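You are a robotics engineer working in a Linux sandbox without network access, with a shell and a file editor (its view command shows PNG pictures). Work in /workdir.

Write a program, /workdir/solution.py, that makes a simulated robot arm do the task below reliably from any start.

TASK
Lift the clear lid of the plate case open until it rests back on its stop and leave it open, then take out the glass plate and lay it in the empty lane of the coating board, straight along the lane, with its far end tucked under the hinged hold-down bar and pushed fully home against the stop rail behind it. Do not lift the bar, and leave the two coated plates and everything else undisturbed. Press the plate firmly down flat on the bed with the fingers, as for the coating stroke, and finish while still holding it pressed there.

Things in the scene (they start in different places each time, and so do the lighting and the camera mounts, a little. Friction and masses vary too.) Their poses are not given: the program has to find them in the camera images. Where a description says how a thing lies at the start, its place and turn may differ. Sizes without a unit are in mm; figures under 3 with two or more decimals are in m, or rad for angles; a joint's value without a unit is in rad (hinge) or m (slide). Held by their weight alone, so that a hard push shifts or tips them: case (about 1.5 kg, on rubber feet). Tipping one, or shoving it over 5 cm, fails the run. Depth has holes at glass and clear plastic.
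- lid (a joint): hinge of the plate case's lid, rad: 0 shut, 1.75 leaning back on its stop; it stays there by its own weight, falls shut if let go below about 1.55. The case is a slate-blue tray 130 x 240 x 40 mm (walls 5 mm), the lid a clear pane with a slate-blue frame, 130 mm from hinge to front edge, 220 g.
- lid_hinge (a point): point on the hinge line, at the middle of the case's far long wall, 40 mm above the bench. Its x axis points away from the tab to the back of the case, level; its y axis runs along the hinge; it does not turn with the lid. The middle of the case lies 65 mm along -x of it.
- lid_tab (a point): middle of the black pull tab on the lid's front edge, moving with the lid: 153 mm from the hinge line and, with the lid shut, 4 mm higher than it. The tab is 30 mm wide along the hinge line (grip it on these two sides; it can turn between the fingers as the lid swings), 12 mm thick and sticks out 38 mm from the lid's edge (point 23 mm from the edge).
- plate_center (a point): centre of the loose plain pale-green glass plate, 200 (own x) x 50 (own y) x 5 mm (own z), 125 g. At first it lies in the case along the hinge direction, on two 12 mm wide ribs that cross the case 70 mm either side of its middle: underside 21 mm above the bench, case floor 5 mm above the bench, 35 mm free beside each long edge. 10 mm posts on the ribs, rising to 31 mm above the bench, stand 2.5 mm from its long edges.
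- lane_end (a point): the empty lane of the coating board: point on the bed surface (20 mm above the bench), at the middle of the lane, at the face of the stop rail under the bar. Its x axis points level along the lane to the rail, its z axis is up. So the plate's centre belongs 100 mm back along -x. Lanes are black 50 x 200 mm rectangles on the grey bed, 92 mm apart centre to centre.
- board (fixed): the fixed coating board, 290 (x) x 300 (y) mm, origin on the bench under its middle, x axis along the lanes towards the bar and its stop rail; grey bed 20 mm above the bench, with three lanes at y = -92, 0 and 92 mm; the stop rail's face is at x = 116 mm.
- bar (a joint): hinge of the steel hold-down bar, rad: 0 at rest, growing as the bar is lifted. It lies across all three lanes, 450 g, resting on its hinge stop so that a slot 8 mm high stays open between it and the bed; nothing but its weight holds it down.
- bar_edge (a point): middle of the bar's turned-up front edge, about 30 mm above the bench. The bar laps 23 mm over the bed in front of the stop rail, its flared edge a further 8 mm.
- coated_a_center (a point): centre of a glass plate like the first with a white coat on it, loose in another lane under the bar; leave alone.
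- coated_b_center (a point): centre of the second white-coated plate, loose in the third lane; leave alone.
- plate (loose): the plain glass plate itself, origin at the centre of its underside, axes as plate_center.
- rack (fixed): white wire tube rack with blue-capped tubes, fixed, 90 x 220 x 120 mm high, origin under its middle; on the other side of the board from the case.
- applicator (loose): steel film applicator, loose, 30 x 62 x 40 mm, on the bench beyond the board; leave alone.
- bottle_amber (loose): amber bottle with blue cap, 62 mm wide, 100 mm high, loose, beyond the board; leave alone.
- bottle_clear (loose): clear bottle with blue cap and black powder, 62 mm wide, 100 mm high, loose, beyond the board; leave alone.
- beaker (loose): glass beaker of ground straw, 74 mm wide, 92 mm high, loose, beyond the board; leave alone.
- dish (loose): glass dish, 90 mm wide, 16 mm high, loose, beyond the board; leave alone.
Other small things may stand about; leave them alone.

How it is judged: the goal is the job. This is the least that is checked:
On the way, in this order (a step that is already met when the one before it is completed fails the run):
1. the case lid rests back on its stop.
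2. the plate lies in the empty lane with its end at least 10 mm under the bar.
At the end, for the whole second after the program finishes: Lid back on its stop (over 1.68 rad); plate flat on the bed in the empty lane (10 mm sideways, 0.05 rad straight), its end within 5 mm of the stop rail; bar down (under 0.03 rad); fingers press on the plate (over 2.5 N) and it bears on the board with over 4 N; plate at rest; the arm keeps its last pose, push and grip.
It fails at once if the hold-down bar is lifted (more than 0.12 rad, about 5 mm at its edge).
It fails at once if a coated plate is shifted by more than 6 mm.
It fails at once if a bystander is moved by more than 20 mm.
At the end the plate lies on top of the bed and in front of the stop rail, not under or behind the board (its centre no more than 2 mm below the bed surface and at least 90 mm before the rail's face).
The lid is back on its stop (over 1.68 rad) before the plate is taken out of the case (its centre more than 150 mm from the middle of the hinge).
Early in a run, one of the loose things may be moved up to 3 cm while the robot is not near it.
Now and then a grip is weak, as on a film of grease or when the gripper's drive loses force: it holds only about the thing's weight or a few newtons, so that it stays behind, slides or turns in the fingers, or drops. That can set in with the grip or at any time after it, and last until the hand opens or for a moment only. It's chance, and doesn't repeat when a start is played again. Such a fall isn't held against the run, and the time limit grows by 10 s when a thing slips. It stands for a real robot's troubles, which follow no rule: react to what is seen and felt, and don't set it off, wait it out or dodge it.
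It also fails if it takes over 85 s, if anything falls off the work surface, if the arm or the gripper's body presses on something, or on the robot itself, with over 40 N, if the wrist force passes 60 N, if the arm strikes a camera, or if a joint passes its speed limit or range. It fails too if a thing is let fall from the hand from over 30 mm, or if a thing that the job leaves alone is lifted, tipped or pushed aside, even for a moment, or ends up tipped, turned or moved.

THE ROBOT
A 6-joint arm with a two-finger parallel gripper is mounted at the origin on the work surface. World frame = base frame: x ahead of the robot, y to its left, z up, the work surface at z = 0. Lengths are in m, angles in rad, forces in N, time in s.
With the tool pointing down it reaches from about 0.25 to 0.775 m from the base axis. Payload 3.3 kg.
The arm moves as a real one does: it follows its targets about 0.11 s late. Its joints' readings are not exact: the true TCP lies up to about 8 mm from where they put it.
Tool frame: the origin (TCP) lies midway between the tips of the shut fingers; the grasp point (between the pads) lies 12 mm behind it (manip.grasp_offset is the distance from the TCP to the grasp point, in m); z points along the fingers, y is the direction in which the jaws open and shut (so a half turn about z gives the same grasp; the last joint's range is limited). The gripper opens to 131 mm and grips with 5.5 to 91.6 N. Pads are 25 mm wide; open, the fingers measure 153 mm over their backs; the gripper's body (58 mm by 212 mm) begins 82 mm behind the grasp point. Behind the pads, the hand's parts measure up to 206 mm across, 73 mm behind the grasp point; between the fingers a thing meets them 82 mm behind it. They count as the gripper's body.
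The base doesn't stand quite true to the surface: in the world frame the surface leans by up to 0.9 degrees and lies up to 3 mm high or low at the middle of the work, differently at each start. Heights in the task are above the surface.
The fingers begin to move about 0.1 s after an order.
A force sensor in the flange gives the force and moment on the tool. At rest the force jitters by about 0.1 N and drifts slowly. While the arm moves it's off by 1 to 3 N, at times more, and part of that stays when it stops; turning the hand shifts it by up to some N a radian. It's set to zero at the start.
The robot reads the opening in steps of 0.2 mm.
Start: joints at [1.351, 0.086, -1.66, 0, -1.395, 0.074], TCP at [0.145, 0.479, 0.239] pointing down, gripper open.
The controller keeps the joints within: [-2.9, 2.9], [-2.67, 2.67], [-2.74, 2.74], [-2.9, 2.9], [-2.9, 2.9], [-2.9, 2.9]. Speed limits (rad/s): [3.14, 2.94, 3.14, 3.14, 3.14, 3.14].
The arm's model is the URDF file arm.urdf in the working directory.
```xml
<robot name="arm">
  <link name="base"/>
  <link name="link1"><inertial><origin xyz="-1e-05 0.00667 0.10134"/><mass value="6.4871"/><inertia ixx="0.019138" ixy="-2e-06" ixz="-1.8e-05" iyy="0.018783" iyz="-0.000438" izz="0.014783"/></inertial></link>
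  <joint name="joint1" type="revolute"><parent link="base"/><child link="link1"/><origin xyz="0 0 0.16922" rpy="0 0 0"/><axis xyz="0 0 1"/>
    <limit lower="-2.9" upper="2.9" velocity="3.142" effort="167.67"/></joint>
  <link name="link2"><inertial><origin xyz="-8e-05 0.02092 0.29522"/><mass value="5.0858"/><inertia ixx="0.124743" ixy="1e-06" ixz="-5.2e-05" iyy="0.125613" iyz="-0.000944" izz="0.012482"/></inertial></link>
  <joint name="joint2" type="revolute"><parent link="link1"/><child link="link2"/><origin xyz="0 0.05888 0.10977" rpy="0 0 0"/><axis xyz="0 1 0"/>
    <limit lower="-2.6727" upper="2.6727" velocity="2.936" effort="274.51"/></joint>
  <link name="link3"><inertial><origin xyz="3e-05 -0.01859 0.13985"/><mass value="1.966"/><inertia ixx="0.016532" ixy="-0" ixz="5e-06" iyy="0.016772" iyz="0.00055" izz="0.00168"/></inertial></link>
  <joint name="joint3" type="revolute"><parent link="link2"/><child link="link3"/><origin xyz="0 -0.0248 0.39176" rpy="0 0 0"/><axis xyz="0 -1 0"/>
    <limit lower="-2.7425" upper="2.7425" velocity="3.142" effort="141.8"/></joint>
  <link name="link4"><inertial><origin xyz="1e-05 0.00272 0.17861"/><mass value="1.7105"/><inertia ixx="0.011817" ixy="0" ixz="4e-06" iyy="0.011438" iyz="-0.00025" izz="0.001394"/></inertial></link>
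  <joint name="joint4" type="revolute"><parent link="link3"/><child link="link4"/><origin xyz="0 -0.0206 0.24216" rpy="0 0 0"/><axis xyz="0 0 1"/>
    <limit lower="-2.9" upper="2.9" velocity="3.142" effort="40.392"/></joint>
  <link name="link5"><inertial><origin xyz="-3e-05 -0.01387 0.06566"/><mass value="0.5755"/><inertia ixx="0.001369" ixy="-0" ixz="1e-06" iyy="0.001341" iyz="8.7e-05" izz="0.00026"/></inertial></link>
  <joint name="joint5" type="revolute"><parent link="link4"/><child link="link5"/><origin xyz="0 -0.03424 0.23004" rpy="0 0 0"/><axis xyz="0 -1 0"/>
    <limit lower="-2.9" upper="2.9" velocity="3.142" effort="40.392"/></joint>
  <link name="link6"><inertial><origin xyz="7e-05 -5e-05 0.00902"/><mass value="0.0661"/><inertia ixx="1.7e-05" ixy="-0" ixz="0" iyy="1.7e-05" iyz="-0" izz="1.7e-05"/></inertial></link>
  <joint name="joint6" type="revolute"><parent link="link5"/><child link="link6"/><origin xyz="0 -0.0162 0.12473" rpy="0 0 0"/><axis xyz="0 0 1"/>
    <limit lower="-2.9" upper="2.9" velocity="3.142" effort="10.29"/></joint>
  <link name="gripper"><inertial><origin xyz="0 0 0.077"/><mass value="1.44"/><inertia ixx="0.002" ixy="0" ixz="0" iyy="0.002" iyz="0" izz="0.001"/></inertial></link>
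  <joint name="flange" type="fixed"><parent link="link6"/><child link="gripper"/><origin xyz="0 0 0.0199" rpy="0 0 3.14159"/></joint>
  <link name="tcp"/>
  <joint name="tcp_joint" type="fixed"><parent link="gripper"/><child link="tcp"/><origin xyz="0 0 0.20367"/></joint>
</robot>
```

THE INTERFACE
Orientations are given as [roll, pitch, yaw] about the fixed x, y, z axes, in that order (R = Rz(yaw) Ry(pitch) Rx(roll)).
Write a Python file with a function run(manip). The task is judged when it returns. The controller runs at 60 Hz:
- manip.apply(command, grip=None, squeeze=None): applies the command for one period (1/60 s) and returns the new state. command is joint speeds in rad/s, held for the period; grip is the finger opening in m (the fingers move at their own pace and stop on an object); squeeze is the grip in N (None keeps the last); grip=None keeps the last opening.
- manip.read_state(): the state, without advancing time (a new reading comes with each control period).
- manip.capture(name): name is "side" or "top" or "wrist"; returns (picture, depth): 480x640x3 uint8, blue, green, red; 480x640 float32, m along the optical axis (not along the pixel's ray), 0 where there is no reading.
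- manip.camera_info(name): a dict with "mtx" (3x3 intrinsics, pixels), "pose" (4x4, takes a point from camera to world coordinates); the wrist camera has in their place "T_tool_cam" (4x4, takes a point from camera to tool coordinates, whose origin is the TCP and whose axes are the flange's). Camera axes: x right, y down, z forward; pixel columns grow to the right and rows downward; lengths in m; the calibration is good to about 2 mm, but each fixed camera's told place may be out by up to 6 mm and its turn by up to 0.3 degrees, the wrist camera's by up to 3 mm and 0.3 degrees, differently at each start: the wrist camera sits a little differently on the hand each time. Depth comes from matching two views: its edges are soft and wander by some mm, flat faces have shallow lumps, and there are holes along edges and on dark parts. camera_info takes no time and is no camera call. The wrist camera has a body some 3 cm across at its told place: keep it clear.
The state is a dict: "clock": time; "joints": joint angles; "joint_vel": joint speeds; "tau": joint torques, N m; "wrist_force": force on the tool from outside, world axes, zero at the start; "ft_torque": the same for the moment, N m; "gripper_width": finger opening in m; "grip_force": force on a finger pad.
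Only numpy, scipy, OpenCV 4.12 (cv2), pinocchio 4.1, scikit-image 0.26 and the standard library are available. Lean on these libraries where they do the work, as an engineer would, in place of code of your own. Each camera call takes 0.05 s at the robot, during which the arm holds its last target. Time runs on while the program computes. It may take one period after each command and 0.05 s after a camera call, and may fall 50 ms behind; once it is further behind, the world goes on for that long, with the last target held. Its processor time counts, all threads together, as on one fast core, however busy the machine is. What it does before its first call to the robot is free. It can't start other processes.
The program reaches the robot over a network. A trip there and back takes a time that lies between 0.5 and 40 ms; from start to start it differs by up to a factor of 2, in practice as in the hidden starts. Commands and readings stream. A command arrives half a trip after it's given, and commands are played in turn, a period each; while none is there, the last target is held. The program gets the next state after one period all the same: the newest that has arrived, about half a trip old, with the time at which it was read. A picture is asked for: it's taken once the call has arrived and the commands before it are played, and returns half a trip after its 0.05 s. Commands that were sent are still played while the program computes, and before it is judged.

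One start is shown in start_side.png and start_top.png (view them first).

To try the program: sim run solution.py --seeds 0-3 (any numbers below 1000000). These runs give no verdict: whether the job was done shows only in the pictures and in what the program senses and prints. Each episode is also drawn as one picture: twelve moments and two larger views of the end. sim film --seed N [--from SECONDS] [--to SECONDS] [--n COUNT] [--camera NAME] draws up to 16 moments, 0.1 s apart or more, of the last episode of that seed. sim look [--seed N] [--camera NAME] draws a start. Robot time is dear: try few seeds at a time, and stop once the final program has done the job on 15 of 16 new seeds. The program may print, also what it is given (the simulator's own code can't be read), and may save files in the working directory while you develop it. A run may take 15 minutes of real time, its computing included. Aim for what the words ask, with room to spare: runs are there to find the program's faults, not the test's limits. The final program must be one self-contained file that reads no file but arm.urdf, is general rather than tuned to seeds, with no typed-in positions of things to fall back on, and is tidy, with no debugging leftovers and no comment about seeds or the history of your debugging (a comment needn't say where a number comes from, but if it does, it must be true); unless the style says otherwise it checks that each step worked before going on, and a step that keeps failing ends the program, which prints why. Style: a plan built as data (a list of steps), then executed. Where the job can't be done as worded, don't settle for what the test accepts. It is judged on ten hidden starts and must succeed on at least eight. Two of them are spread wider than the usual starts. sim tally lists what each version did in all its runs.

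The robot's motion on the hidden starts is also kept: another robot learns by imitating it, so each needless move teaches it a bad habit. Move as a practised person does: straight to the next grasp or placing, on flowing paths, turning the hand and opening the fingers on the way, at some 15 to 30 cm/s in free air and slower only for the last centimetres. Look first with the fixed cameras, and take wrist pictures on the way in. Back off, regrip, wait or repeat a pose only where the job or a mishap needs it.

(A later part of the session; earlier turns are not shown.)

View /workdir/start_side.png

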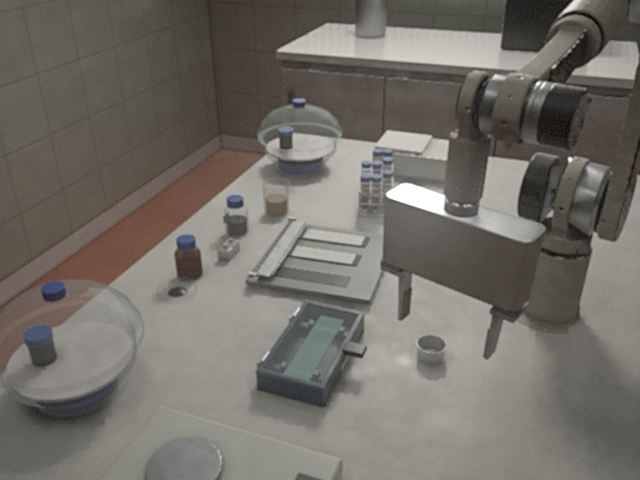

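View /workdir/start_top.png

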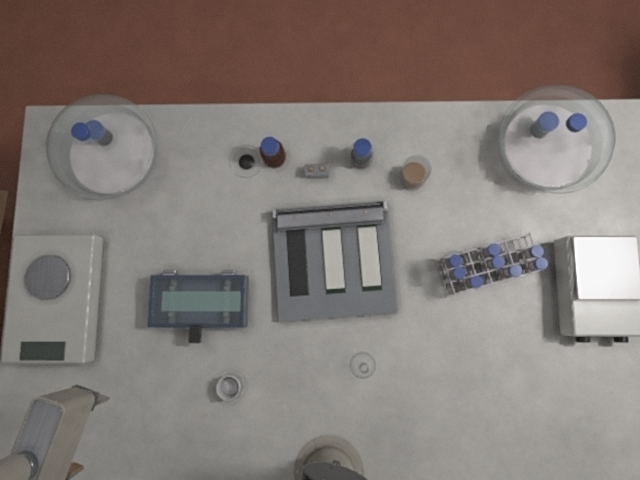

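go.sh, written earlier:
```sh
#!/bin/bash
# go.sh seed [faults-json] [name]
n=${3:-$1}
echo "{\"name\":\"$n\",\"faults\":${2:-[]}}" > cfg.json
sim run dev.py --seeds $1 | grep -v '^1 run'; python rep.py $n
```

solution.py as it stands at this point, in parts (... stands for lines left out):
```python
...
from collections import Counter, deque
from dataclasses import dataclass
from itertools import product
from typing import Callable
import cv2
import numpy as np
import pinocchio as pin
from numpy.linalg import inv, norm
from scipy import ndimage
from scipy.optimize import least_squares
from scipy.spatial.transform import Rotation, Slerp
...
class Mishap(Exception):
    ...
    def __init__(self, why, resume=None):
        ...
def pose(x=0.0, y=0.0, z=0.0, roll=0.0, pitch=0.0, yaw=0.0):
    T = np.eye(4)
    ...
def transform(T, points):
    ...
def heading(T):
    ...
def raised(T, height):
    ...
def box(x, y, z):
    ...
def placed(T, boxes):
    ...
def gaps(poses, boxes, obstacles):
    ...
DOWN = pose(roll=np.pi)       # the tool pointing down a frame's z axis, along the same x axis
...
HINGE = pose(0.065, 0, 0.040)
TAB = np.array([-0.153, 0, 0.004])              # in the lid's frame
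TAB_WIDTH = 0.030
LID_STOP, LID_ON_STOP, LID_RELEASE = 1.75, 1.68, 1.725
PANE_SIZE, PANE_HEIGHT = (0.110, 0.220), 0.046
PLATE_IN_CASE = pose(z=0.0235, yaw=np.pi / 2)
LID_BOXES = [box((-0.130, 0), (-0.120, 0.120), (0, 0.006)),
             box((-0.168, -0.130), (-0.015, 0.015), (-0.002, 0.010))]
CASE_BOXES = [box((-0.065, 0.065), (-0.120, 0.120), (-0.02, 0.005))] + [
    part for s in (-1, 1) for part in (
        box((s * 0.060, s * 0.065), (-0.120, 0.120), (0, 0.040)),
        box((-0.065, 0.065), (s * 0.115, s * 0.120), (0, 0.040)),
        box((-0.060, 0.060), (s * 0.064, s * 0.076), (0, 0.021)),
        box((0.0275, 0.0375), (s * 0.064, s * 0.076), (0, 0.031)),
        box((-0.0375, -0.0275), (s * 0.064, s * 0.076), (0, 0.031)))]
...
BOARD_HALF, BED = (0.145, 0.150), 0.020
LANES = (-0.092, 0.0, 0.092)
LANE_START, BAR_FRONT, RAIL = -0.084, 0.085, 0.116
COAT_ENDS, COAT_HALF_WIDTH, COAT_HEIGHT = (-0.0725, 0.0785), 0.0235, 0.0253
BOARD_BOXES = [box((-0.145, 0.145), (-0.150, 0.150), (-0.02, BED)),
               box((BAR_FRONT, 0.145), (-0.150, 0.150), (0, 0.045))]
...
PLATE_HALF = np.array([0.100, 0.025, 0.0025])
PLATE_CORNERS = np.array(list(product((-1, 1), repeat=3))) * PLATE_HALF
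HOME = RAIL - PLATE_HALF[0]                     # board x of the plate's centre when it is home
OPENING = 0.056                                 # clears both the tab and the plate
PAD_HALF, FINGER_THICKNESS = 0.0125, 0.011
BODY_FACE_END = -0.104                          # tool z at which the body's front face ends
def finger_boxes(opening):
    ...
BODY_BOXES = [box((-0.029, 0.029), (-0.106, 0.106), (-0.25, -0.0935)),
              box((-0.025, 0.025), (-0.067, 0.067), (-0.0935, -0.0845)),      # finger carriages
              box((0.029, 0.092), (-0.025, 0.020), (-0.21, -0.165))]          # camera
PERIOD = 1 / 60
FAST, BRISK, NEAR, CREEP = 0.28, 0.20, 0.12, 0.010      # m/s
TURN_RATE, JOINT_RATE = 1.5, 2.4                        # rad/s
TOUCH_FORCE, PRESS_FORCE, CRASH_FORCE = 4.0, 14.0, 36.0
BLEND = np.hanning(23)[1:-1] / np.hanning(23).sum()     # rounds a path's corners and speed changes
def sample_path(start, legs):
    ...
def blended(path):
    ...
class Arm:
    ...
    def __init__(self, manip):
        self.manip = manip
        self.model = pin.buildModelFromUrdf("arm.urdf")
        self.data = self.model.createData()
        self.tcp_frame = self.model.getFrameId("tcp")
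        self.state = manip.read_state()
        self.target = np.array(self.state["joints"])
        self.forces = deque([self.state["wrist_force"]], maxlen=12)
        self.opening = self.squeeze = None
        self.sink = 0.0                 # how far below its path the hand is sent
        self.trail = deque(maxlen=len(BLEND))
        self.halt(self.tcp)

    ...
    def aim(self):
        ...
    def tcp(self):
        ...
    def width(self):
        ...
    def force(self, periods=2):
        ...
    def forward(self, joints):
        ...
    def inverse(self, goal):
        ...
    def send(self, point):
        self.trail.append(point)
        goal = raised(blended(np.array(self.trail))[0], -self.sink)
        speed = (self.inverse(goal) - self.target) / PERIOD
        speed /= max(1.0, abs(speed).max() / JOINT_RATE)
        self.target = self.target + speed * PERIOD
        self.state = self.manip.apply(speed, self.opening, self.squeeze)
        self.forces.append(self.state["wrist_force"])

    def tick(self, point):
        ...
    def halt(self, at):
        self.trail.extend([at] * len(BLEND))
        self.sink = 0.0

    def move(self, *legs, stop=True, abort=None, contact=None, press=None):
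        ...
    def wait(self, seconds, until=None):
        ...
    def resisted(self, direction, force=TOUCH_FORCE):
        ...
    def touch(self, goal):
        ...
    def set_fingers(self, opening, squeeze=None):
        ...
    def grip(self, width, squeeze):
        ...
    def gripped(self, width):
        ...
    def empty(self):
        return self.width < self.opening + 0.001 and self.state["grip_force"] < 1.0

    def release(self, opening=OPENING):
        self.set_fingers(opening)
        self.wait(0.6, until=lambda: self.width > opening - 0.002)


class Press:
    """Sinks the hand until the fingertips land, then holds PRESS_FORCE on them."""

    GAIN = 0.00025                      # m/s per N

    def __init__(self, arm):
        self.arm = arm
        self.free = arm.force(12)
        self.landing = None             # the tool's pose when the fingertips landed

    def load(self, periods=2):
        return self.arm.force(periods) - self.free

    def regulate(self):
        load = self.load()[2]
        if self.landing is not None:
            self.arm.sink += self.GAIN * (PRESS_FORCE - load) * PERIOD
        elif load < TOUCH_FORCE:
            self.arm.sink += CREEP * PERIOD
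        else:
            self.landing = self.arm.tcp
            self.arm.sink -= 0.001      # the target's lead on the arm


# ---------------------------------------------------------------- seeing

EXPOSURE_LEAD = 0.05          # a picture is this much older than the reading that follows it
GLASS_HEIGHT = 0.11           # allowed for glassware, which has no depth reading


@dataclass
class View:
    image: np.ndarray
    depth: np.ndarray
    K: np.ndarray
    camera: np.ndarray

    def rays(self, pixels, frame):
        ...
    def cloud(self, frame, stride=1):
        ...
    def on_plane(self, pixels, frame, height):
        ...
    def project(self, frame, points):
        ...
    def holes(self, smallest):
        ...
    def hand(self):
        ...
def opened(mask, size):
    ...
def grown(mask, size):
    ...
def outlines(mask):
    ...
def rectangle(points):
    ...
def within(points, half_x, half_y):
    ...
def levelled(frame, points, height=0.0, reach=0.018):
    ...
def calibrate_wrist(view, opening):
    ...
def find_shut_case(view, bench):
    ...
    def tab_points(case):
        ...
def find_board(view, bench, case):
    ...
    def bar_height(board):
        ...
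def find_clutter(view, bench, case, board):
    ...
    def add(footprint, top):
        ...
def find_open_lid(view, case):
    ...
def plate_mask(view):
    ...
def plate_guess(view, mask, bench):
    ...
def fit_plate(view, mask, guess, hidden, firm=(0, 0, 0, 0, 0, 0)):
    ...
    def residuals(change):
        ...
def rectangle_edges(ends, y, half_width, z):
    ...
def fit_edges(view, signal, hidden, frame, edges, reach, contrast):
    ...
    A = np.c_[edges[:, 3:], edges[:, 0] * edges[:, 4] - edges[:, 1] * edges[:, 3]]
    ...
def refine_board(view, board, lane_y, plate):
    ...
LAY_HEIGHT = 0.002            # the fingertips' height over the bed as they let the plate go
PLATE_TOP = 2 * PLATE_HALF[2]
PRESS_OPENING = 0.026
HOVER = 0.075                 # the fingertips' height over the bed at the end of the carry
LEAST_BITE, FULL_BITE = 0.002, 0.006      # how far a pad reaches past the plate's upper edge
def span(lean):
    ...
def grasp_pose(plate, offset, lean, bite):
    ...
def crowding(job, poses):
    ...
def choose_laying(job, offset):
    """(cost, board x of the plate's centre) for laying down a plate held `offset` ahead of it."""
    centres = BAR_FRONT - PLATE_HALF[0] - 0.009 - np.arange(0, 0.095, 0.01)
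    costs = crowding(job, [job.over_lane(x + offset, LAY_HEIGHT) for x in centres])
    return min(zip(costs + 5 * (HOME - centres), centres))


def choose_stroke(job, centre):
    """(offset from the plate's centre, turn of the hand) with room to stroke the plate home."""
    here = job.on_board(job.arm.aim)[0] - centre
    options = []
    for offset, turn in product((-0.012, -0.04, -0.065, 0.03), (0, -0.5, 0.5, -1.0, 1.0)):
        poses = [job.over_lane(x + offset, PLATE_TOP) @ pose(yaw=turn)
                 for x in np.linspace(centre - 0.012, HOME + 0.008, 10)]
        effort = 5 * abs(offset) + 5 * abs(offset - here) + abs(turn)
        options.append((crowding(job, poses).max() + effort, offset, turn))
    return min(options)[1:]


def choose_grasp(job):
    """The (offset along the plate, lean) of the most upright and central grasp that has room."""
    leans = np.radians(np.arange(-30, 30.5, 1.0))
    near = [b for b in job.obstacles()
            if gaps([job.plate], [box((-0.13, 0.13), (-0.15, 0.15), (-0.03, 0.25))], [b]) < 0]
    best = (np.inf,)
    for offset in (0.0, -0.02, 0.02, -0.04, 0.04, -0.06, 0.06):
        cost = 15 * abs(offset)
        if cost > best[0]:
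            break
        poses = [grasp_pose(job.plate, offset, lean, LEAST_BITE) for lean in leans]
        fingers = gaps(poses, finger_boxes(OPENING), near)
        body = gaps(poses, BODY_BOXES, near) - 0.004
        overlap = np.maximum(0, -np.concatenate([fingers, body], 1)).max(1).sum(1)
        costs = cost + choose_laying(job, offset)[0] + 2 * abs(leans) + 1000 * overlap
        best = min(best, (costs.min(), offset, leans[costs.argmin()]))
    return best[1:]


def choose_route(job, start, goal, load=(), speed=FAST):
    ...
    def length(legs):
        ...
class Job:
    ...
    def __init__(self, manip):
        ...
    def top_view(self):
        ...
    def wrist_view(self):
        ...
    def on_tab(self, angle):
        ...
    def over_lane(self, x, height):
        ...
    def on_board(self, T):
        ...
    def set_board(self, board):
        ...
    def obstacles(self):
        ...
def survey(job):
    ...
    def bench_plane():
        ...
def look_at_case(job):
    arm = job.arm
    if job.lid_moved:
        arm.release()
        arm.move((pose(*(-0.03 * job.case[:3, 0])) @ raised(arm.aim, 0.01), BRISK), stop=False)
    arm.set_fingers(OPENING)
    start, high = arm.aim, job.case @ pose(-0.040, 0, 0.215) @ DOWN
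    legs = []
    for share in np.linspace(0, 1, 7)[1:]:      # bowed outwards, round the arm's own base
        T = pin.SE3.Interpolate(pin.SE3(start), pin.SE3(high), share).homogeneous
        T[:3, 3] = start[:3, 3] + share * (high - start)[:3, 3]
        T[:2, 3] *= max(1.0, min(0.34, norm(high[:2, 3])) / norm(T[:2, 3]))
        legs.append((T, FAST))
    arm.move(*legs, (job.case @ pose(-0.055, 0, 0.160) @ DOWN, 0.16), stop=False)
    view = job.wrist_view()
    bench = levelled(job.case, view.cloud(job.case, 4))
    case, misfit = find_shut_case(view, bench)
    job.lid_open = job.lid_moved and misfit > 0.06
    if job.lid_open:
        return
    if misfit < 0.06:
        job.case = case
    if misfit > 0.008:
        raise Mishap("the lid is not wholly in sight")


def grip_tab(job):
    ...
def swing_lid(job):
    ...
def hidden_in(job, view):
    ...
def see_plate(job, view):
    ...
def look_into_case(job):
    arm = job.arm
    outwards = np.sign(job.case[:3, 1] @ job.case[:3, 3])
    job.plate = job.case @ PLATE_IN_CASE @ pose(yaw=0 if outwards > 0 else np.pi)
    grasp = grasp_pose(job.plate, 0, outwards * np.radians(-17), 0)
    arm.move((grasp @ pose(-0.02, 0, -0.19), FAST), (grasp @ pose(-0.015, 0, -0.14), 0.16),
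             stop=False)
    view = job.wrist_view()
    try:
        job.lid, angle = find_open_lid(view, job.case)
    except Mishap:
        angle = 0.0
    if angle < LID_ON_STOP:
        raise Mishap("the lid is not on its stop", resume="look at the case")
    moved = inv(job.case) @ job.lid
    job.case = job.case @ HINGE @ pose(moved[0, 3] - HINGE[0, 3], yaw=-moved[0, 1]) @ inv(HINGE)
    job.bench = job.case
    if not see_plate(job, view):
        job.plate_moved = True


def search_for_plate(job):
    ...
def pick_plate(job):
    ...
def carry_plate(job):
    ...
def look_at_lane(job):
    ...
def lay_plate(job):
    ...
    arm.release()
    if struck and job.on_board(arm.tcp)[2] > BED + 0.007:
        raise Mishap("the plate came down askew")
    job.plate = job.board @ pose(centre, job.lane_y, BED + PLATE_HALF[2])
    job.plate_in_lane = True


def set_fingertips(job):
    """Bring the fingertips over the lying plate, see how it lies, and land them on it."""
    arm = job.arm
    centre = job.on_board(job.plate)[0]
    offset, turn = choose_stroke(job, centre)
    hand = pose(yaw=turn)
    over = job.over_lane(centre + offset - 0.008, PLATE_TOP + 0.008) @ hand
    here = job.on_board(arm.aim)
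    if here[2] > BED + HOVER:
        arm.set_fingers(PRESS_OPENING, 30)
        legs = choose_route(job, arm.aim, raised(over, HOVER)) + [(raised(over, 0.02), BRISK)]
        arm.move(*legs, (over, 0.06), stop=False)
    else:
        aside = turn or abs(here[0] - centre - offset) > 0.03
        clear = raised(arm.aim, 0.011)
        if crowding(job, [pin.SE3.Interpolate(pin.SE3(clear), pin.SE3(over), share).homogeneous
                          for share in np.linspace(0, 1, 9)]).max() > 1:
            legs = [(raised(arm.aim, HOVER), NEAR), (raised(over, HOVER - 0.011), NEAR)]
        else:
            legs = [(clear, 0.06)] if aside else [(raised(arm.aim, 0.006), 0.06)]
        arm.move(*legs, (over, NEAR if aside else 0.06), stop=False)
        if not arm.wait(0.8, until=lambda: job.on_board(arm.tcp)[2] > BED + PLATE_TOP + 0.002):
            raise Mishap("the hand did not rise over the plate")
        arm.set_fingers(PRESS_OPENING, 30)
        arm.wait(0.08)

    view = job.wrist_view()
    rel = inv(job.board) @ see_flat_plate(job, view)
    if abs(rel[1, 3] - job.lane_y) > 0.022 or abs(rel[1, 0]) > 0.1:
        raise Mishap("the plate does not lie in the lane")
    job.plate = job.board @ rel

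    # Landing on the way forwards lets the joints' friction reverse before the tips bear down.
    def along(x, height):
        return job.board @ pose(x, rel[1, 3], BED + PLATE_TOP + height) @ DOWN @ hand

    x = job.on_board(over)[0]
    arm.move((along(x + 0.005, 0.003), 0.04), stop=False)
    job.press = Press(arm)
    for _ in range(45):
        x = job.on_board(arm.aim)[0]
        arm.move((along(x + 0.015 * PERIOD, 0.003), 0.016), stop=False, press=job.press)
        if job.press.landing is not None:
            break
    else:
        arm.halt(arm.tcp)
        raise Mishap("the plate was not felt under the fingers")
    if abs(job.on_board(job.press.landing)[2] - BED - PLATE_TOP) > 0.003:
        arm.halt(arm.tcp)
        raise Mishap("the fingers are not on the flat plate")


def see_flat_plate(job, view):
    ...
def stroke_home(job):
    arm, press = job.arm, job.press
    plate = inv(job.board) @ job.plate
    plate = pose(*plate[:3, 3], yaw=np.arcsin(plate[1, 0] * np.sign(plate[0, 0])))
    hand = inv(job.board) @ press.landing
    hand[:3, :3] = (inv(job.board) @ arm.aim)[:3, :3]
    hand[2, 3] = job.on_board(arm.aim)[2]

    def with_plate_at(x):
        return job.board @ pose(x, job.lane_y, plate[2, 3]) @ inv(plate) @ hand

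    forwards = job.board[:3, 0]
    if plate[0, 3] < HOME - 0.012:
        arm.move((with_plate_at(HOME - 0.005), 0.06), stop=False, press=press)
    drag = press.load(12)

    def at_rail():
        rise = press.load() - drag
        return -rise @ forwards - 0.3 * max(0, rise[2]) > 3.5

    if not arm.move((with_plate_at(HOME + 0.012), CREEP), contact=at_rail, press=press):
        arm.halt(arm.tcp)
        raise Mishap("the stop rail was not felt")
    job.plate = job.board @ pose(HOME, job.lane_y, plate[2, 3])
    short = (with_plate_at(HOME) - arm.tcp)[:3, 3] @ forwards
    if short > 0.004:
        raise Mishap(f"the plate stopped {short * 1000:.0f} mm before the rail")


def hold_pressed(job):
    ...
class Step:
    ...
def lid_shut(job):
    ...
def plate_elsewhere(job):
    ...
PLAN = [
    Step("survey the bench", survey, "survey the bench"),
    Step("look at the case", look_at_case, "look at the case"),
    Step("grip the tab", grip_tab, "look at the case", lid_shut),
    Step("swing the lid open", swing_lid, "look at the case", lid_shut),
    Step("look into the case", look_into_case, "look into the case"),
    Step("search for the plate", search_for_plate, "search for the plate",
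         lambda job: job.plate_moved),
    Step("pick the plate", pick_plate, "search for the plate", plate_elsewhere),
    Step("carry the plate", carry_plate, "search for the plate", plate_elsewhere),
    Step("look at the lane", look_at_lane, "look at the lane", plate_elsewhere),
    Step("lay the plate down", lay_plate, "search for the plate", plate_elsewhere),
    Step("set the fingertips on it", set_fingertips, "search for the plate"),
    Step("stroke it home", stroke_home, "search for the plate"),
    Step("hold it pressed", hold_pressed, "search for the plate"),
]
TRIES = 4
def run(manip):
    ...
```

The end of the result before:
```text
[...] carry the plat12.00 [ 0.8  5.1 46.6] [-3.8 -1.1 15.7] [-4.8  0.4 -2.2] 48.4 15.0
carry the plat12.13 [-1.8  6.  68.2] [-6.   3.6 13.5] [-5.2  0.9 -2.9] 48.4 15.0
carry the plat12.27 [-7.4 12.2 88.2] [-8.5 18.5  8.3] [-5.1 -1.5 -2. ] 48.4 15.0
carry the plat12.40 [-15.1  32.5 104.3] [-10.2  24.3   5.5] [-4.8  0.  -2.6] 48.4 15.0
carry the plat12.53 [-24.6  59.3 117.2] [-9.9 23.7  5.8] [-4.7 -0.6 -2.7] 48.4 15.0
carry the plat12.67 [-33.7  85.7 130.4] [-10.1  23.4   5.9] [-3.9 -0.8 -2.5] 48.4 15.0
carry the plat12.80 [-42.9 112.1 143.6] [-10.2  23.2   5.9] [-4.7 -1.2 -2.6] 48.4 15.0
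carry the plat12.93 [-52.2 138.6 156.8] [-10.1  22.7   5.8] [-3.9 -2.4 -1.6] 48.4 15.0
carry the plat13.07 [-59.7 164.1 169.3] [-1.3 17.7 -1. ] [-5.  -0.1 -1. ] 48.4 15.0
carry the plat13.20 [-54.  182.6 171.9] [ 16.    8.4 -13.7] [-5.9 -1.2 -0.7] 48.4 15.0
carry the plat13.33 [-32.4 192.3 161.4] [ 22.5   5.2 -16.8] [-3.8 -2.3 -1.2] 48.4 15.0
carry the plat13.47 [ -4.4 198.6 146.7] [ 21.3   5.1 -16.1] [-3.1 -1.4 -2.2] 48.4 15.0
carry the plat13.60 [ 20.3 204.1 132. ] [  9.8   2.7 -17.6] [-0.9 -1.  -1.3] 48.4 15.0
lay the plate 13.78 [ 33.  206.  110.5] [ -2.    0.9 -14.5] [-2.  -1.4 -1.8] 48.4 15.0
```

```bash
cd /workdir; python - <<'E'
s=open('solution.py').read()
def rep(a,b):
    global s
    assert s.count(a)==1,(s.count(a),a)
    s=s.replace(a,b)
def block(a,b,new):
    global s
    i=s.index(a);j=s.index(b,i);s=s[:i]+new+s[j:]
rep("        self.sink = 0.0                 # how far below its path the hand is sent\n","")
rep('''        goal = raised(blended(np.array(self.trail))[0], -self.sink)
        speed = (self.inverse(goal) - self.target) / PERIOD
''','''        self.on_path = blended(np.array(self.trail))[0]
        speed = (self.inverse(pose(*self.trim) @ self.on_path) - self.target) / PERIOD
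''')
rep('''        self.sink = 0.0

''','''        self.on_path = at
        self.trim = np.zeros(3)         # a shift of the target off the path, set by a Press

''')
block("class Press:","# ---------------------------------------------------------------- seeing",'''class Press:
    """Sinks the hand until the fingertips land, then holds PRESS_FORCE on them.

    It also trims away the sideways error that joint friction leaves in a slow stroke.
    """

    FORCE_GAIN = 0.0003                 # m/s per N
    SIDE_GAIN = 3.0                     # 1/s

    def __init__(self, arm, across):
        self.arm, self.across = arm, across
        self.free = arm.force(12)
        self.landing = None             # the tool's pose when the fingertips landed

    def load(self, periods=2):
        return self.arm.force(periods) - self.free

    def regulate(self):
        arm, load = self.arm, self.load()[2]
        aside = (arm.on_path - arm.tcp)[:3, 3] @ self.across
        arm.trim += self.SIDE_GAIN * aside * PERIOD * self.across
        if self.landing is not None:
            arm.trim[2] -= self.FORCE_GAIN * (PRESS_FORCE - load) * PERIOD
        elif load < TOUCH_FORCE:
            arm.trim[2] -= CREEP * PERIOD
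        else:
            self.landing = arm.tcp
            arm.trim[2] += 0.0004       # part of the target's lead on the arm


''')
block("def choose_stroke","def choose_grasp",'''def choose_stroke(job, centre, here):
    """(offset from the plate's centre, turn of the hand) with room to stroke the plate home.

    The hand would rather start from the offset `here`.
    """
    options = []
    for offset, turn in product((here, -0.03, -0.06, 0.03), (0, -0.5, 0.5, -1.0, 1.0)):
        poses = [job.over_lane(x + offset, PLATE_TOP) @ pose(yaw=turn)
                 for x in np.linspace(centre, HOME + 0.015, 10)]
        effort = 5 * abs(offset) + 5 * abs(offset - here) + abs(turn)
        options.append((crowding(job, poses).max() + effort, offset, turn))
    return min(options)[1:]


''')
block("def set_fingertips","    view = job.wrist_view()\n    rel = inv(job.board) @ see_flat",'''def set_fingertips(job):
    """Bring the fingertips over the lying plate, see how it lies, and land them on it."""
    arm = job.arm
    centre = job.on_board(job.plate)[0]
    x, _, z = job.on_board(arm.aim)
    beside_plate = z < BED + HOVER
    offset, turn = choose_stroke(job, centre, np.clip(x - centre, -0.06, 0.03) * beside_plate)
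    hand = pose(yaw=turn)
    over = job.over_lane(centre + offset, PLATE_TOP + 0.007) @ hand
    if beside_plate:
        arm.move((job.over_lane(x, PLATE_TOP + 0.007), 0.07), stop=False)
        if not arm.wait(0.8, until=lambda: job.on_board(arm.tcp)[2] > BED + PLATE_TOP):
            raise Mishap("the hand did not rise over the plate")
        arm.set_fingers(PRESS_OPENING, 30)
        arm.move(*choose_route(job, arm.aim, over, speed=NEAR), stop=False)
        arm.wait(0.1)
    else:
        arm.set_fingers(PRESS_OPENING, 30)
        arm.move(*choose_route(job, arm.aim, raised(over, HOVER)), (raised(over, 0.02), BRISK),
                 (over, 0.06), stop=False)

''')
rep("Press(arm)","Press(arm, job.board[:3, 1])")
rep('''    if plate[0, 3] < HOME - 0.012:
        arm.move((with_plate_at(HOME - 0.005), 0.06), stop=False, press=press)
    drag = press.load(12)
''','''    drag = np.zeros(3)
    if plate[0, 3] < HOME - 0.015:
        arm.move((with_plate_at(HOME - 0.006), 0.06), stop=False, press=press)
        drag = press.load(12)
''')
open('solution.py','w').write(s)
E
for s in 0 1 2 6; do ./go.sh $s; done
```

```text
seed 0: ran (17.3 s, 0.14 s of it while the program computed)
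  peaks (forces smoothed over 0.04 s; joint_speed as a share of its limit): {'wrist_N': 23.19, 'joint_speed': 0.35}
  printed:
    done: the plate is home, -0.0 mm and 0.010 rad off the lane's middle, pressed with 18 N
seed 0 drawn, picture: /workdir/pics/film_36_0.png
  survey the bench           0.0 maxF  0.0 w 0.0 gf 0 scale 1.0032 lane 0.0
  look at the case           1.6 maxF  9.9 w 55.9 gf 0 case d [-7.1  4.3  2.2  0.4  0.1  1.5]
  grip the tab               3.1 maxF 19.5 w 30.1 gf 7 
  swing the lid open         5.7 maxF 14.7 w 55.9 gf 0 
  look into the case         7.1 maxF 10.6 w 55.9 gf 0 case d [-3.5  0. ] lid -0.1 plate [-0.7 -1.  22.2  0.9  1.2 89.8]
  pick the plate             9.3 maxF 13.5 w 48.4 gf 15 tcp [  2.2 -20.9  13.9] held [19.6  0.4  8.9 17.   0.   0. ] legs 5
  carry the plate           12.1 maxF 10.8 w 48.4 gf 15 
  look at the lane          12.1 maxF  0.0 w 0.0 gf 0 board d [-4.   7.7  2.3  0.5 -0.   1. ] held [19.3  0.2  8.9 15.8 -0.5 -0.1]
  lay the plate down        13.3 maxF  9.5 w 54.3 gf 0 tcp [-58.6   0.1   3.    0. ] plate [-40.  -0.   0.] F [ 5.6 -5.7  0.1]
  set the fingertips on it  14.5 maxF 14.7 w 26.0 gf 7 tcp [-50.5   1.6   4.4   0.1] plate [-40.    0.8  -0.2] F [ 2.2 -6.  13.3]
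  stroke it home            15.8 maxF 19.7 w 26.0 gf 10 tcp [-10.5   0.7   4.5   0.4] plate [ 0. -0.  0.] F [-3.5 -3.4 19.1] late 0.0
  hold it pressed           16.0 maxF 22.0 w 26.0 gf 9 tcp [-10.4   0.7   4.5   0.4] plate [ 0. -0.  0.] F [-5.7 -3.5 17.4]
seed 1: ran (19.72 s, 0.19 s of it while the program computed)
  peaks (forces smoothed over 0.04 s; joint_speed as a share of its limit): {'wrist_N': 22.39, 'joint_speed': 0.35}
  printed:
    done: the plate is home, -0.2 mm and -0.002 rad off the lane's middle, pressed with 18 N
seed 1 drawn, picture: /workdir/pics/film_37_1.png
  survey the bench           0.0 maxF  0.0 w 0.0 gf 0 scale 0.9974 lane 0.092
  look at the case           3.8 maxF  5.7 w 55.9 gf 0 case d [ 7.2 -1.9  2.2  0.  -0.1  1.2]
  grip the tab               5.3 maxF  9.5 w 29.9 gf 7 
  swing the lid open         7.8 maxF 10.6 w 55.9 gf 0 
  look into the case         9.2 maxF 10.0 w 55.9 gf 0 case d [-1.3 -0.1] lid -0.4 plate [  0.4   5.2  22.6  -0.2   0.4 -89.7]
  pick the plate            11.4 maxF 20.9 w 48.4 gf 15 tcp [ 3.3  5.  14.1] held [ -0.4  -0.3   8.8 -17.    0.   -0. ] legs 5
  carry the plate           14.5 maxF 10.7 w 48.4 gf 15 
  look at the lane          14.5 maxF  0.0 w 0.0 gf 0 board d [ 1.2  0.2 -0.3  0.   0.1  1.3] held [  0.   -0.3   8.8 -13.7   0.   -0. ]
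  lay the plate down        15.7 maxF  5.3 w 54.3 gf 0 tcp [-39.3  -0.1   3.    0. ] plate [-40.   0.   0.] F [-4.7 -0.  -0.2]
  set the fingertips on it  17.0 maxF 16.9 w 26.0 gf 7 tcp [-30.5  -0.4   4.1   0.1] plate [-40.   -0.3  -0.1] F [-8.9  1.2 14.3]
  stroke it home            18.2 maxF 23.3 w 26.0 gf 9 tcp [9.2 0.1 4.2 0.2] plate [ 0. -0.  0.] F [-14.2   2.1  18.4] late -0.3
  hold it pressed           18.4 maxF 26.0 w 26.0 gf 8 tcp [9.2 0.1 4.2 0.2] plate [ 0. -0.  0.] F [-16.3   0.8  16.5]
seed 2: ran (17.19 s, 0.15 s of it while the program computed)
  peaks (forces smoothed over 0.04 s; joint_speed as a share of its limit): {'wrist_N': 21.97, 'joint_speed': 0.34}
  printed:
    done: the plate is home, -0.3 mm and -0.003 rad off the lane's middle, pressed with 17 N
seed 2 drawn, picture: /workdir/pics/film_38_2.png
  survey the bench           0.0 maxF  0.0 w 0.0 gf 0 scale 0.9959 lane 0.092
  look at the case           1.5 maxF  3.4 w 55.9 gf 0 case d [-7.5  2.6 -1.3 -0.1  0.2  1.1]
  grip the tab               3.0 maxF 10.3 w 29.9 gf 7 
  swing the lid open         5.6 maxF  9.4 w 55.9 gf 0 
  look into the case         7.0 maxF  3.3 w 55.9 gf 0 case d [-2.7 -0.2] lid 0.1 plate [ 0.9 -2.2 22.1  0.9  0.1 90.1]
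  pick the plate             9.2 maxF 16.5 w 48.4 gf 15 tcp [ 3.8 -1.9 13.4] held [-0.4  0.3  9.  17.   0.   0. ] legs 5
  carry the plate           12.0 maxF  3.3 w 48.4 gf 15 
  look at the lane          12.0 maxF  0.0 w 0.0 gf 0 board d [-3.3  5.3 -1.1 -0.  -0.   0.2] held [-0.9  0.2  8.9 15.7 -0.  -0. ]
  lay the plate down        13.2 maxF  3.0 w 54.3 gf 0 tcp [-38.4   0.2   3.    0. ] plate [-40.   0.   0.] F [-1.8 -1.2  0.1]
  set the fingertips on it  14.5 maxF 13.5 w 26.0 gf 6 tcp [-30.2   0.6   4.2   0.1] plate [-40.    0.6  -0.2] F [-4.8 -0.7 12.6]
  stroke it home            15.6 maxF 21.7 w 26.0 gf 9 tcp [9.3 0.1 4.2 0.3] plate [0. 0. 0.] F [-11.    0.1  18.6] late -0.6
  hold it pressed           15.9 maxF 24.1 w 26.0 gf 8 tcp [9.3 0.1 4.2 0.3] plate [0. 0. 0.] F [-13.1  -1.5  16.5]
seed 6: ran (49.96 s, 0.62 s of it while the program computed)
  peaks (forces smoothed over 0.04 s; joint_speed as a share of its limit): {'wrist_N': 27.79, 'joint_speed': 0.44}
  printed:
    16.7 s, hold it pressed: too little of the plate is in sight
    20.6 s, hold it pressed: too little of the plate is in sight
    24.3 s, hold it pressed: too little of the plate is in sight
    28.9 s, carry the plate: the plate slipped out of the fingers
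    32.8 s, carry the plate: the plate slipped out of the fingers
    36.7 s, pick the plate: the fingers missed the plate
    40.6 s, pick the plate: the fingers missed the plate
    44.3 s, pick the plate: the fingers missed the plate
    48.1 s, pick the plate: the fingers missed the plate
    giving up: 'pick the plate' failed 4 times
seed 6 drawn, picture: /workdir/pics/film_39_6.png
  survey the bench           0.0 maxF  0.0 w 0.0 gf 0 scale 0.9996 lane -0.092
  look at the case           1.7 maxF  6.0 w 55.9 gf 0 case d [-1.2  8.4  2.7  0.5  0.3  1.1]
  grip the tab               3.2 maxF  9.3 w 30.1 gf 7 
  swing the lid open         5.8 maxF  9.0 w 55.9 gf 0 
  look into the case         7.1 maxF  5.3 w 55.9 gf 0 case d [-4.1 -0.2] lid 0.0 plate [ 0.2  6.8 23.9  1.   0.2 90.2]
  pick the plate             9.3 maxF 16.8 w 48.2 gf 15 tcp [ 3.7  7.1 15.5] held [-0.2  0.5  9.  18.   0.   0. ] legs 4
  carry the plate           12.2 maxF  6.4 w 48.2 gf 15 
  look at the lane          12.2 maxF  0.0 w 0.0 gf 0 board d [-3.4 10.9  3.4  0.5  0.2 -0.3] held [-1.   0.3  8.9 17.7  0.1  0. ]
  lay the plate down        13.4 maxF  6.1 w 54.3 gf 0 tcp [-68.3  -0.1   2.9   0. ] plate [-70.  -0.   0.] F [ 2.2 -4.   0.1]
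  set the fingertips on it  15.0 maxF 14.2 w 26.0 gf 6 tcp [-90.5  -0.1   3.9 -28.6] plate [-70.    1.   -0.1] F [-2.1 -5.2 13. ]
  stroke it home            16.7 maxF 21.4 w 26.0 gf 9 tcp [-21.2  -1.3   4.  -28.8] plate [0. 0. 0.] F [-7.1 -7.1 18.9] late -0.7
  hold it pressed           16.7 maxF  0.0 w 0.0 gf 0 tcp [-21.2  -1.3   4.  -28.8] plate [0. 0. 0.] F [0. 0. 0.]
  search for the plate      18.3 maxF 23.6 w 55.9 gf 0 plate in case [ -75.8 -473.1   26.8   -0.7   -0.3  -16.5] board [  10.9 -104.1   23.1   -0.7   -0.1    0.1] True
  set the fingertips on it  20.3 maxF 12.7 w 26.0 gf 6 tcp [-25.9 -15.6   4.  -28.7] plate [ -5.1 -12.9   0.1] F [-1.4 -4.8 11.6]
  stroke it home            20.6 maxF 20.4 w 26.0 gf 8 tcp [-20.1 -13.8   4.  -28.9] plate [-0. -0.  0.] F [ -8.6 -10.   15.6] late 0.7
  hold it pressed           20.6 maxF  0.0 w 0.0 gf 0 tcp [-20.1 -13.8   4.  -28.9] plate [-0. -0.  0.] F [0. 0. 0.]
  search for the plate      22.3 maxF 24.6 w 55.9 gf 0 plate in case [ -70.  -473.8   26.2    0.3   -0.1  -16.4] board [  17.2 -103.1   22.4    0.2    0.2    0.2] True
  set the fingertips on it  24.2 maxF 26.5 w 26.0 gf 11 tcp [-19.9 -15.1   3.9 -28.7] plate [  1.2 -12.    0.2] F [-13.9  -2.7  22.4]
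  stroke it home            24.3 maxF 29.8 w 26.0 gf 13 tcp [-19.9 -15.1   3.9 -28.7] plate [0. 0. 0.] F [-14.9  -2.4  25.7] late 1.2
  hold it pressed           24.3 maxF  0.0 w 0.0 gf 0 tcp [-19.9 -15.1   3.9 -28.7] plate [0. 0. 0.] F [0. 0. 0.]
  search for the plate      25.9 maxF 27.8 w 55.9 gf 0 plate in case [ -78.8 -484.5   26.7   -2.9    0.2  -15.9] board [  11.  -115.9   22.6   -2.8    0.7    0.7] False
  pick the plate            28.5 maxF  7.4 w 49.1 gf 25 tcp [-136.3 -468.4   24. ] held [59.6  0.1  2.9  0.   0.  -0. ] legs 4
  carry the plate           28.9 maxF  5.2 w 45.7 gf 0 
  search for the plate      30.3 maxF  5.2 w 55.9 gf 0 plate in case [ -82.8 -484.6   26.6    0.7   -0.2  -14.9] board [   8.2 -117.9   22.9    0.7   -0.     1.7] False
  pick the plate            32.5 maxF 25.3 w 46.2 gf 23 tcp [-140.3 -469.9   24.7] held [59.4  0.1  1.6  5.   0.1 -0. ] legs 4
  carry the plate           32.8 maxF 24.4 w 45.4 gf 1 
  search for the plate      34.2 maxF  5.0 w 55.9 gf 0 plate in case [ -83.4 -485.8   25.2   -0.4   -0.2  -14.7] board [   7.8 -119.2   21.7   -0.5    0.     1.9] False
  pick the plate            36.7 maxF 22.3 w 45.2 gf 0 tcp [-140.9 -470.9   25.3] held [59.3  0.2 -0.5  5.   0.1  0. ] legs 4
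  search for the plate      38.2 maxF 12.5 w 55.9 gf 0 plate in case [ -83.1 -486.5   24.6    1.     0.8  -14.4] board [   8.3 -119.8   21.3    1.     0.9    2.1] False
  pick the plate            40.6 maxF 15.5 w 45.2 gf 0 tcp [-140.7 -471.7   25.6] held [59.4  0.1 -0.4  7.   0.1  0. ] legs 4
  search for the plate      42.0 maxF 10.2 w 55.9 gf 0 plate in case [ -83.6 -486.8   24.8    0.2   -0.2  -14. ] board [   8.1 -120.1   21.5    0.1   -0.1    2.6] False
  pick the plate            44.3 maxF 29.0 w 45.2 gf 0 tcp [-141.3 -472.2   25.9] held [59.4  0.  -1.7  7.   0.1  0. ] legs 4
  search for the plate      45.8 maxF 14.5 w 55.9 gf 0 plate in case [ -83.6 -487.1   24.5    0.3    0.   -13.8] board [   8.3 -120.5   21.1    0.3    0.1    2.9] False
  pick the plate            48.1 maxF 29.3 w 45.2 gf 0 tcp [-141.4 -472.8   25.9] held [59.4  0.  -1.7  7.   0.1 -0. ] legs 4
```

```bash
cd /workdir; python rep.py 0 2.6 3.6 2 case | tail -n +13; cat > t8.py <<'E'
import pickle
from solution import *
np.set_printoptions(precision=1,suppress=True,linewidth=200)
def load(n):
    log,views,snaps=pickle.load(open(f'logs/{n}.pkl','rb'))
    return log,[(t,View(**v)) for t,v in views],snaps
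def mkjob(snap,log):
    class M:
        grasp_offset=.0115
        read_state=lambda s:log[0][1]
    j=Job(M());vars(j).update(snap[3]);j.arm.halt(snap[2]);return j
if __name__=='__main__':
  for n in (0,1,2,6,9):
    log,views,snaps=load(n);v=views[0][1];C=snaps[1][3]['case']
    b,g,r=cv2.split(cv2.GaussianBlur(v.image,(0,0),.8).astype('f4'));gr=(g-.6*r-.4*b)/(g+10)
    m=opened((gr>.075)&(v.depth==0),7);o=max(outlines(m),key=len);T,sz=rectangle(v.on_plane(o,C,.025))
    P=v.cloud(C);top=(abs(P[...,2]-.046)<.003);tab=(abs(P[...,2]-.05)<.002)&within(P-(-.088,0,0),.03,.025)
    x=P[top&(abs(P[...,1])>.02)&(abs(P[...,1])<.05)][:,0]
    print(n,'plate',T[:2,3]*1e3,np.array(sz)*1e3,'frame x',np.percentile(x,[.5,99.5])*1e3,'tab',np.percentile(P[tab][:,1],[1,99])*1e3,np.percentile(P[tab][:,0],[1,99])*1e3)
  log,views,snaps=load(0);j=mkjob(snaps[4],log)
  for off in(0,-.02):
    G=[grasp_pose(j.plate,off,np.radians(-17),.002)];ob=j.obstacles()
    print(off,choose_laying(j,off));
    for bx in(finger_boxes(.056),BODY_BOXES):
        g=gaps(G,bx,ob)[0].min(0)
        for i in np.argsort(g)[:3]:print('  ',i,len(j.clutter),round(g[i]*1e3,1),(inv(j.case)@ob[i][0])[:3,3]*1e3,ob[i][1]*1e3)
E
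python t8.py
```

```text
grip the tab  2.61 [-83.7   0.6  52.2] [ -0.8  -0.3 -10.2] [ 6.2 -5.7 -0.3] 55.9 0.0
grip the tab  2.64 [-83.7   0.5  48.8] [-0.8 -0.3 -9.2] [ 6.1 -5.5 -0.3] 55.9 0.0
grip the tab  2.67 [-83.8   0.4  45.6] [-0.7 -0.2 -8.1] [ 6.  -5.3 -0.3] 55.9 0.0
grip the tab  2.71 [-83.9   0.3  42.8] [-0.7 -0.2 -7.1] [ 5.9 -5.5 -0.5] 55.9 0.0
grip the tab  2.74 [-83.9   0.2  40.3] [-0.6 -0.1 -5.9] [ 6.  -5.3 -0.7] 55.9 0.0
grip the tab  2.77 [-84.    0.2  38.2] [-0.5 -0.1 -4.7] [ 6.1 -5.5 -0.8] 55.9 0.0
grip the tab  2.81 [-84.    0.1  36.4] [-0.4 -0.  -3.5] [ 6.  -5.6 -0.3] 55.9 0.0
grip the tab  2.84 [-84.1   0.1  35. ] [-0.4 -0.  -2.4] [ 6.1 -5.8 -0.3] 55.9 0.0
grip the tab  2.88 [-84.2   0.1  34. ] [-0.3  0.  -1.5] [ 6.1 -5.8 -0.5] 55.9 0.0
grip the tab  2.91 [-84.2   0.1  33.4] [-0.3 -0.  -0.9] [ 6.2 -6.  -0.1] 55.9 0.0
grip the tab  2.94 [-84.2   0.2  33.1] [-0.3 -0.1 -0.6] [ 6.5 -5.4 -0. ] 55.1 0.0
grip the tab  2.98 [-84.2   0.3  33. ] [-0.3 -0.2 -0.5] [ 6.  -5.7  0.2] 50.9 0.0
grip the tab  3.01 [-84.2   0.4  33. ] [-0.3 -0.3 -0.5] [ 6.1 -5.5  0.4] 44.9 0.0
grip the tab  3.04 [-84.2   0.5  33. ] [-0.3 -0.4 -0.5] [ 6.1 -5.3  0.3] 38.0 0.0
grip the tab  3.08 [-84.2   0.3  33. ] [-0.3 -0.1 -0.5] [  5.5 -18.3   3.6] 31.6 3.9
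grip the tab  3.11 [-84.2   0.4  33. ] [-0.3 -0.3 -0.5] [ 7.3 -5.3  2.2] 30.1 7.0
grip the tab  3.14 [-84.2   0.5  33. ] [-0.3 -0.3 -0.5] [ 6.8 -6.2  2.8] 30.1 7.0
swing the lid 3.17 [-84.2   0.4  32.9] [-0.3 -0.3 -0.4] [ 6.6 -6.2  2.7] 30.1 7.0
swing the lid 3.21 [-84.2   0.4  32.9] [-0.3 -0.3 -0.3] [ 6.7 -6.2  2.7] 30.1 7.0
swing the lid 3.24 [-84.2   0.4  32.9] [-0.3 -0.3  0.1] [ 6.5 -6.1  2.9] 30.1 7.0
swing the lid 3.27 [-84.2   0.4  32.9] [-0.2 -0.3  0.9] [ 6.7 -6.   2.7] 30.1 7.0
swing the lid 3.31 [-84.2   0.4  32.9] [-0.1 -0.3  2.3] [ 6.8 -6.1  2.7] 30.1 7.0
swing the lid 3.34 [-84.2   0.4  32.9] [ 0.  -0.3  4.4] [ 6.7 -6.2  3. ] 30.1 7.0
swing the lid 3.38 [-84.2   0.4  32.9] [ 0.2 -0.3  7.1] [ 6.7 -6.2  2.6] 30.1 7.0
swing the lid 3.41 [-84.2   0.4  33.2] [ 0.6 -0.3 10.1] [ 9.4 -2.8 -2.1] 30.1 7.0
swing the lid 3.44 [-84.5  -0.1  34. ] [ 1.4  0.2 13.1] [ 9.2 -2.5 -3.3] 30.1 7.0
swing the lid 3.48 [-85.   -0.8  35.8] [ 2.4  0.9 15.4] [ 8.8 -2.9 -3.7] 29.9 7.0
swing the lid 3.51 [-85.3  -1.4  38.7] [ 3.5  1.5 16.9] [ 9.1 -3.7 -4.3] 29.9 7.0
swing the lid 3.54 [-85.4  -1.5  42.6] [ 4.6  1.6 17.8] [10.4 -6.1 -4.3] 29.9 7.0
swing the lid 3.58 [-85.2  -1.4  47.2] [ 5.6  1.5 18.2] [ 9.1 -8.  -3.6] 29.9 7.0
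0 plate [-0.5 -1.6] [203.   52.1] frame x [-64.2  63.6] tab [-13.8  13. ] [-99.4 -61.1]
1 plate [-0.1  7.7] [203.   52.5] frame x [-64.4  63.7] tab [-13.3  12.6] [-100.1  -61.1]
2 plate [-0.3 -2.8] [201.8  51.3] frame x [-79.7  63.6] tab [-12.2  12.6] [-100.1  -60.7]
6 plate [-0.7  4.5] [203.3  52.3] frame x [-64.1  63.9] tab [-12.9  13.1] [-101.1  -61.6]
9 plate [-0.3  6.1] [202.5  52.1] frame x [-64.8  63.6] tab [-13.1  12.8] [-100.7  -61.2]
0 (np.float64(0.2), np.float64(-0.024))
   33 32 -0.6 [ 0.   0.  -7.5] [ 65.  120.   12.5]
   0 32 4.4 [  0.   0. -50.] [1000. 1000.   50.]
   34 32 12.7 [-62.5   0.   20. ] [  2.5 120.   20. ]
   44 32 4.6 [ 79.5  -0.  104.1] [ 65. 120.   3.]
   45 32 18.1 [ 95.3  -0.  186.6] [19. 15.  6.]
   34 32 40.2 [-62.5   0.   20. ] [  2.5 120.   20. ]
-0.02 (np.float64(0.2), np.float64(-0.024))
   33 32 -0.1 [ 0.   0.  -7.5] [ 65.  120.   12.5]
   0 32 4.9 [  0.   0. -50.] [1000. 1000.   50.]
   34 32 12.7 [-62.5   0.   20. ] [  2.5 120.   20. ]
   44 32 4.8 [ 79.5  -0.  104.1] [ 65. 120.   3.]
   45 32 18.1 [ 95.3  -0.  186.6] [19. 15.  6.]
   34 32 40.2 [-62.5   0.   20. ] [  2.5 120.   20. ]
```

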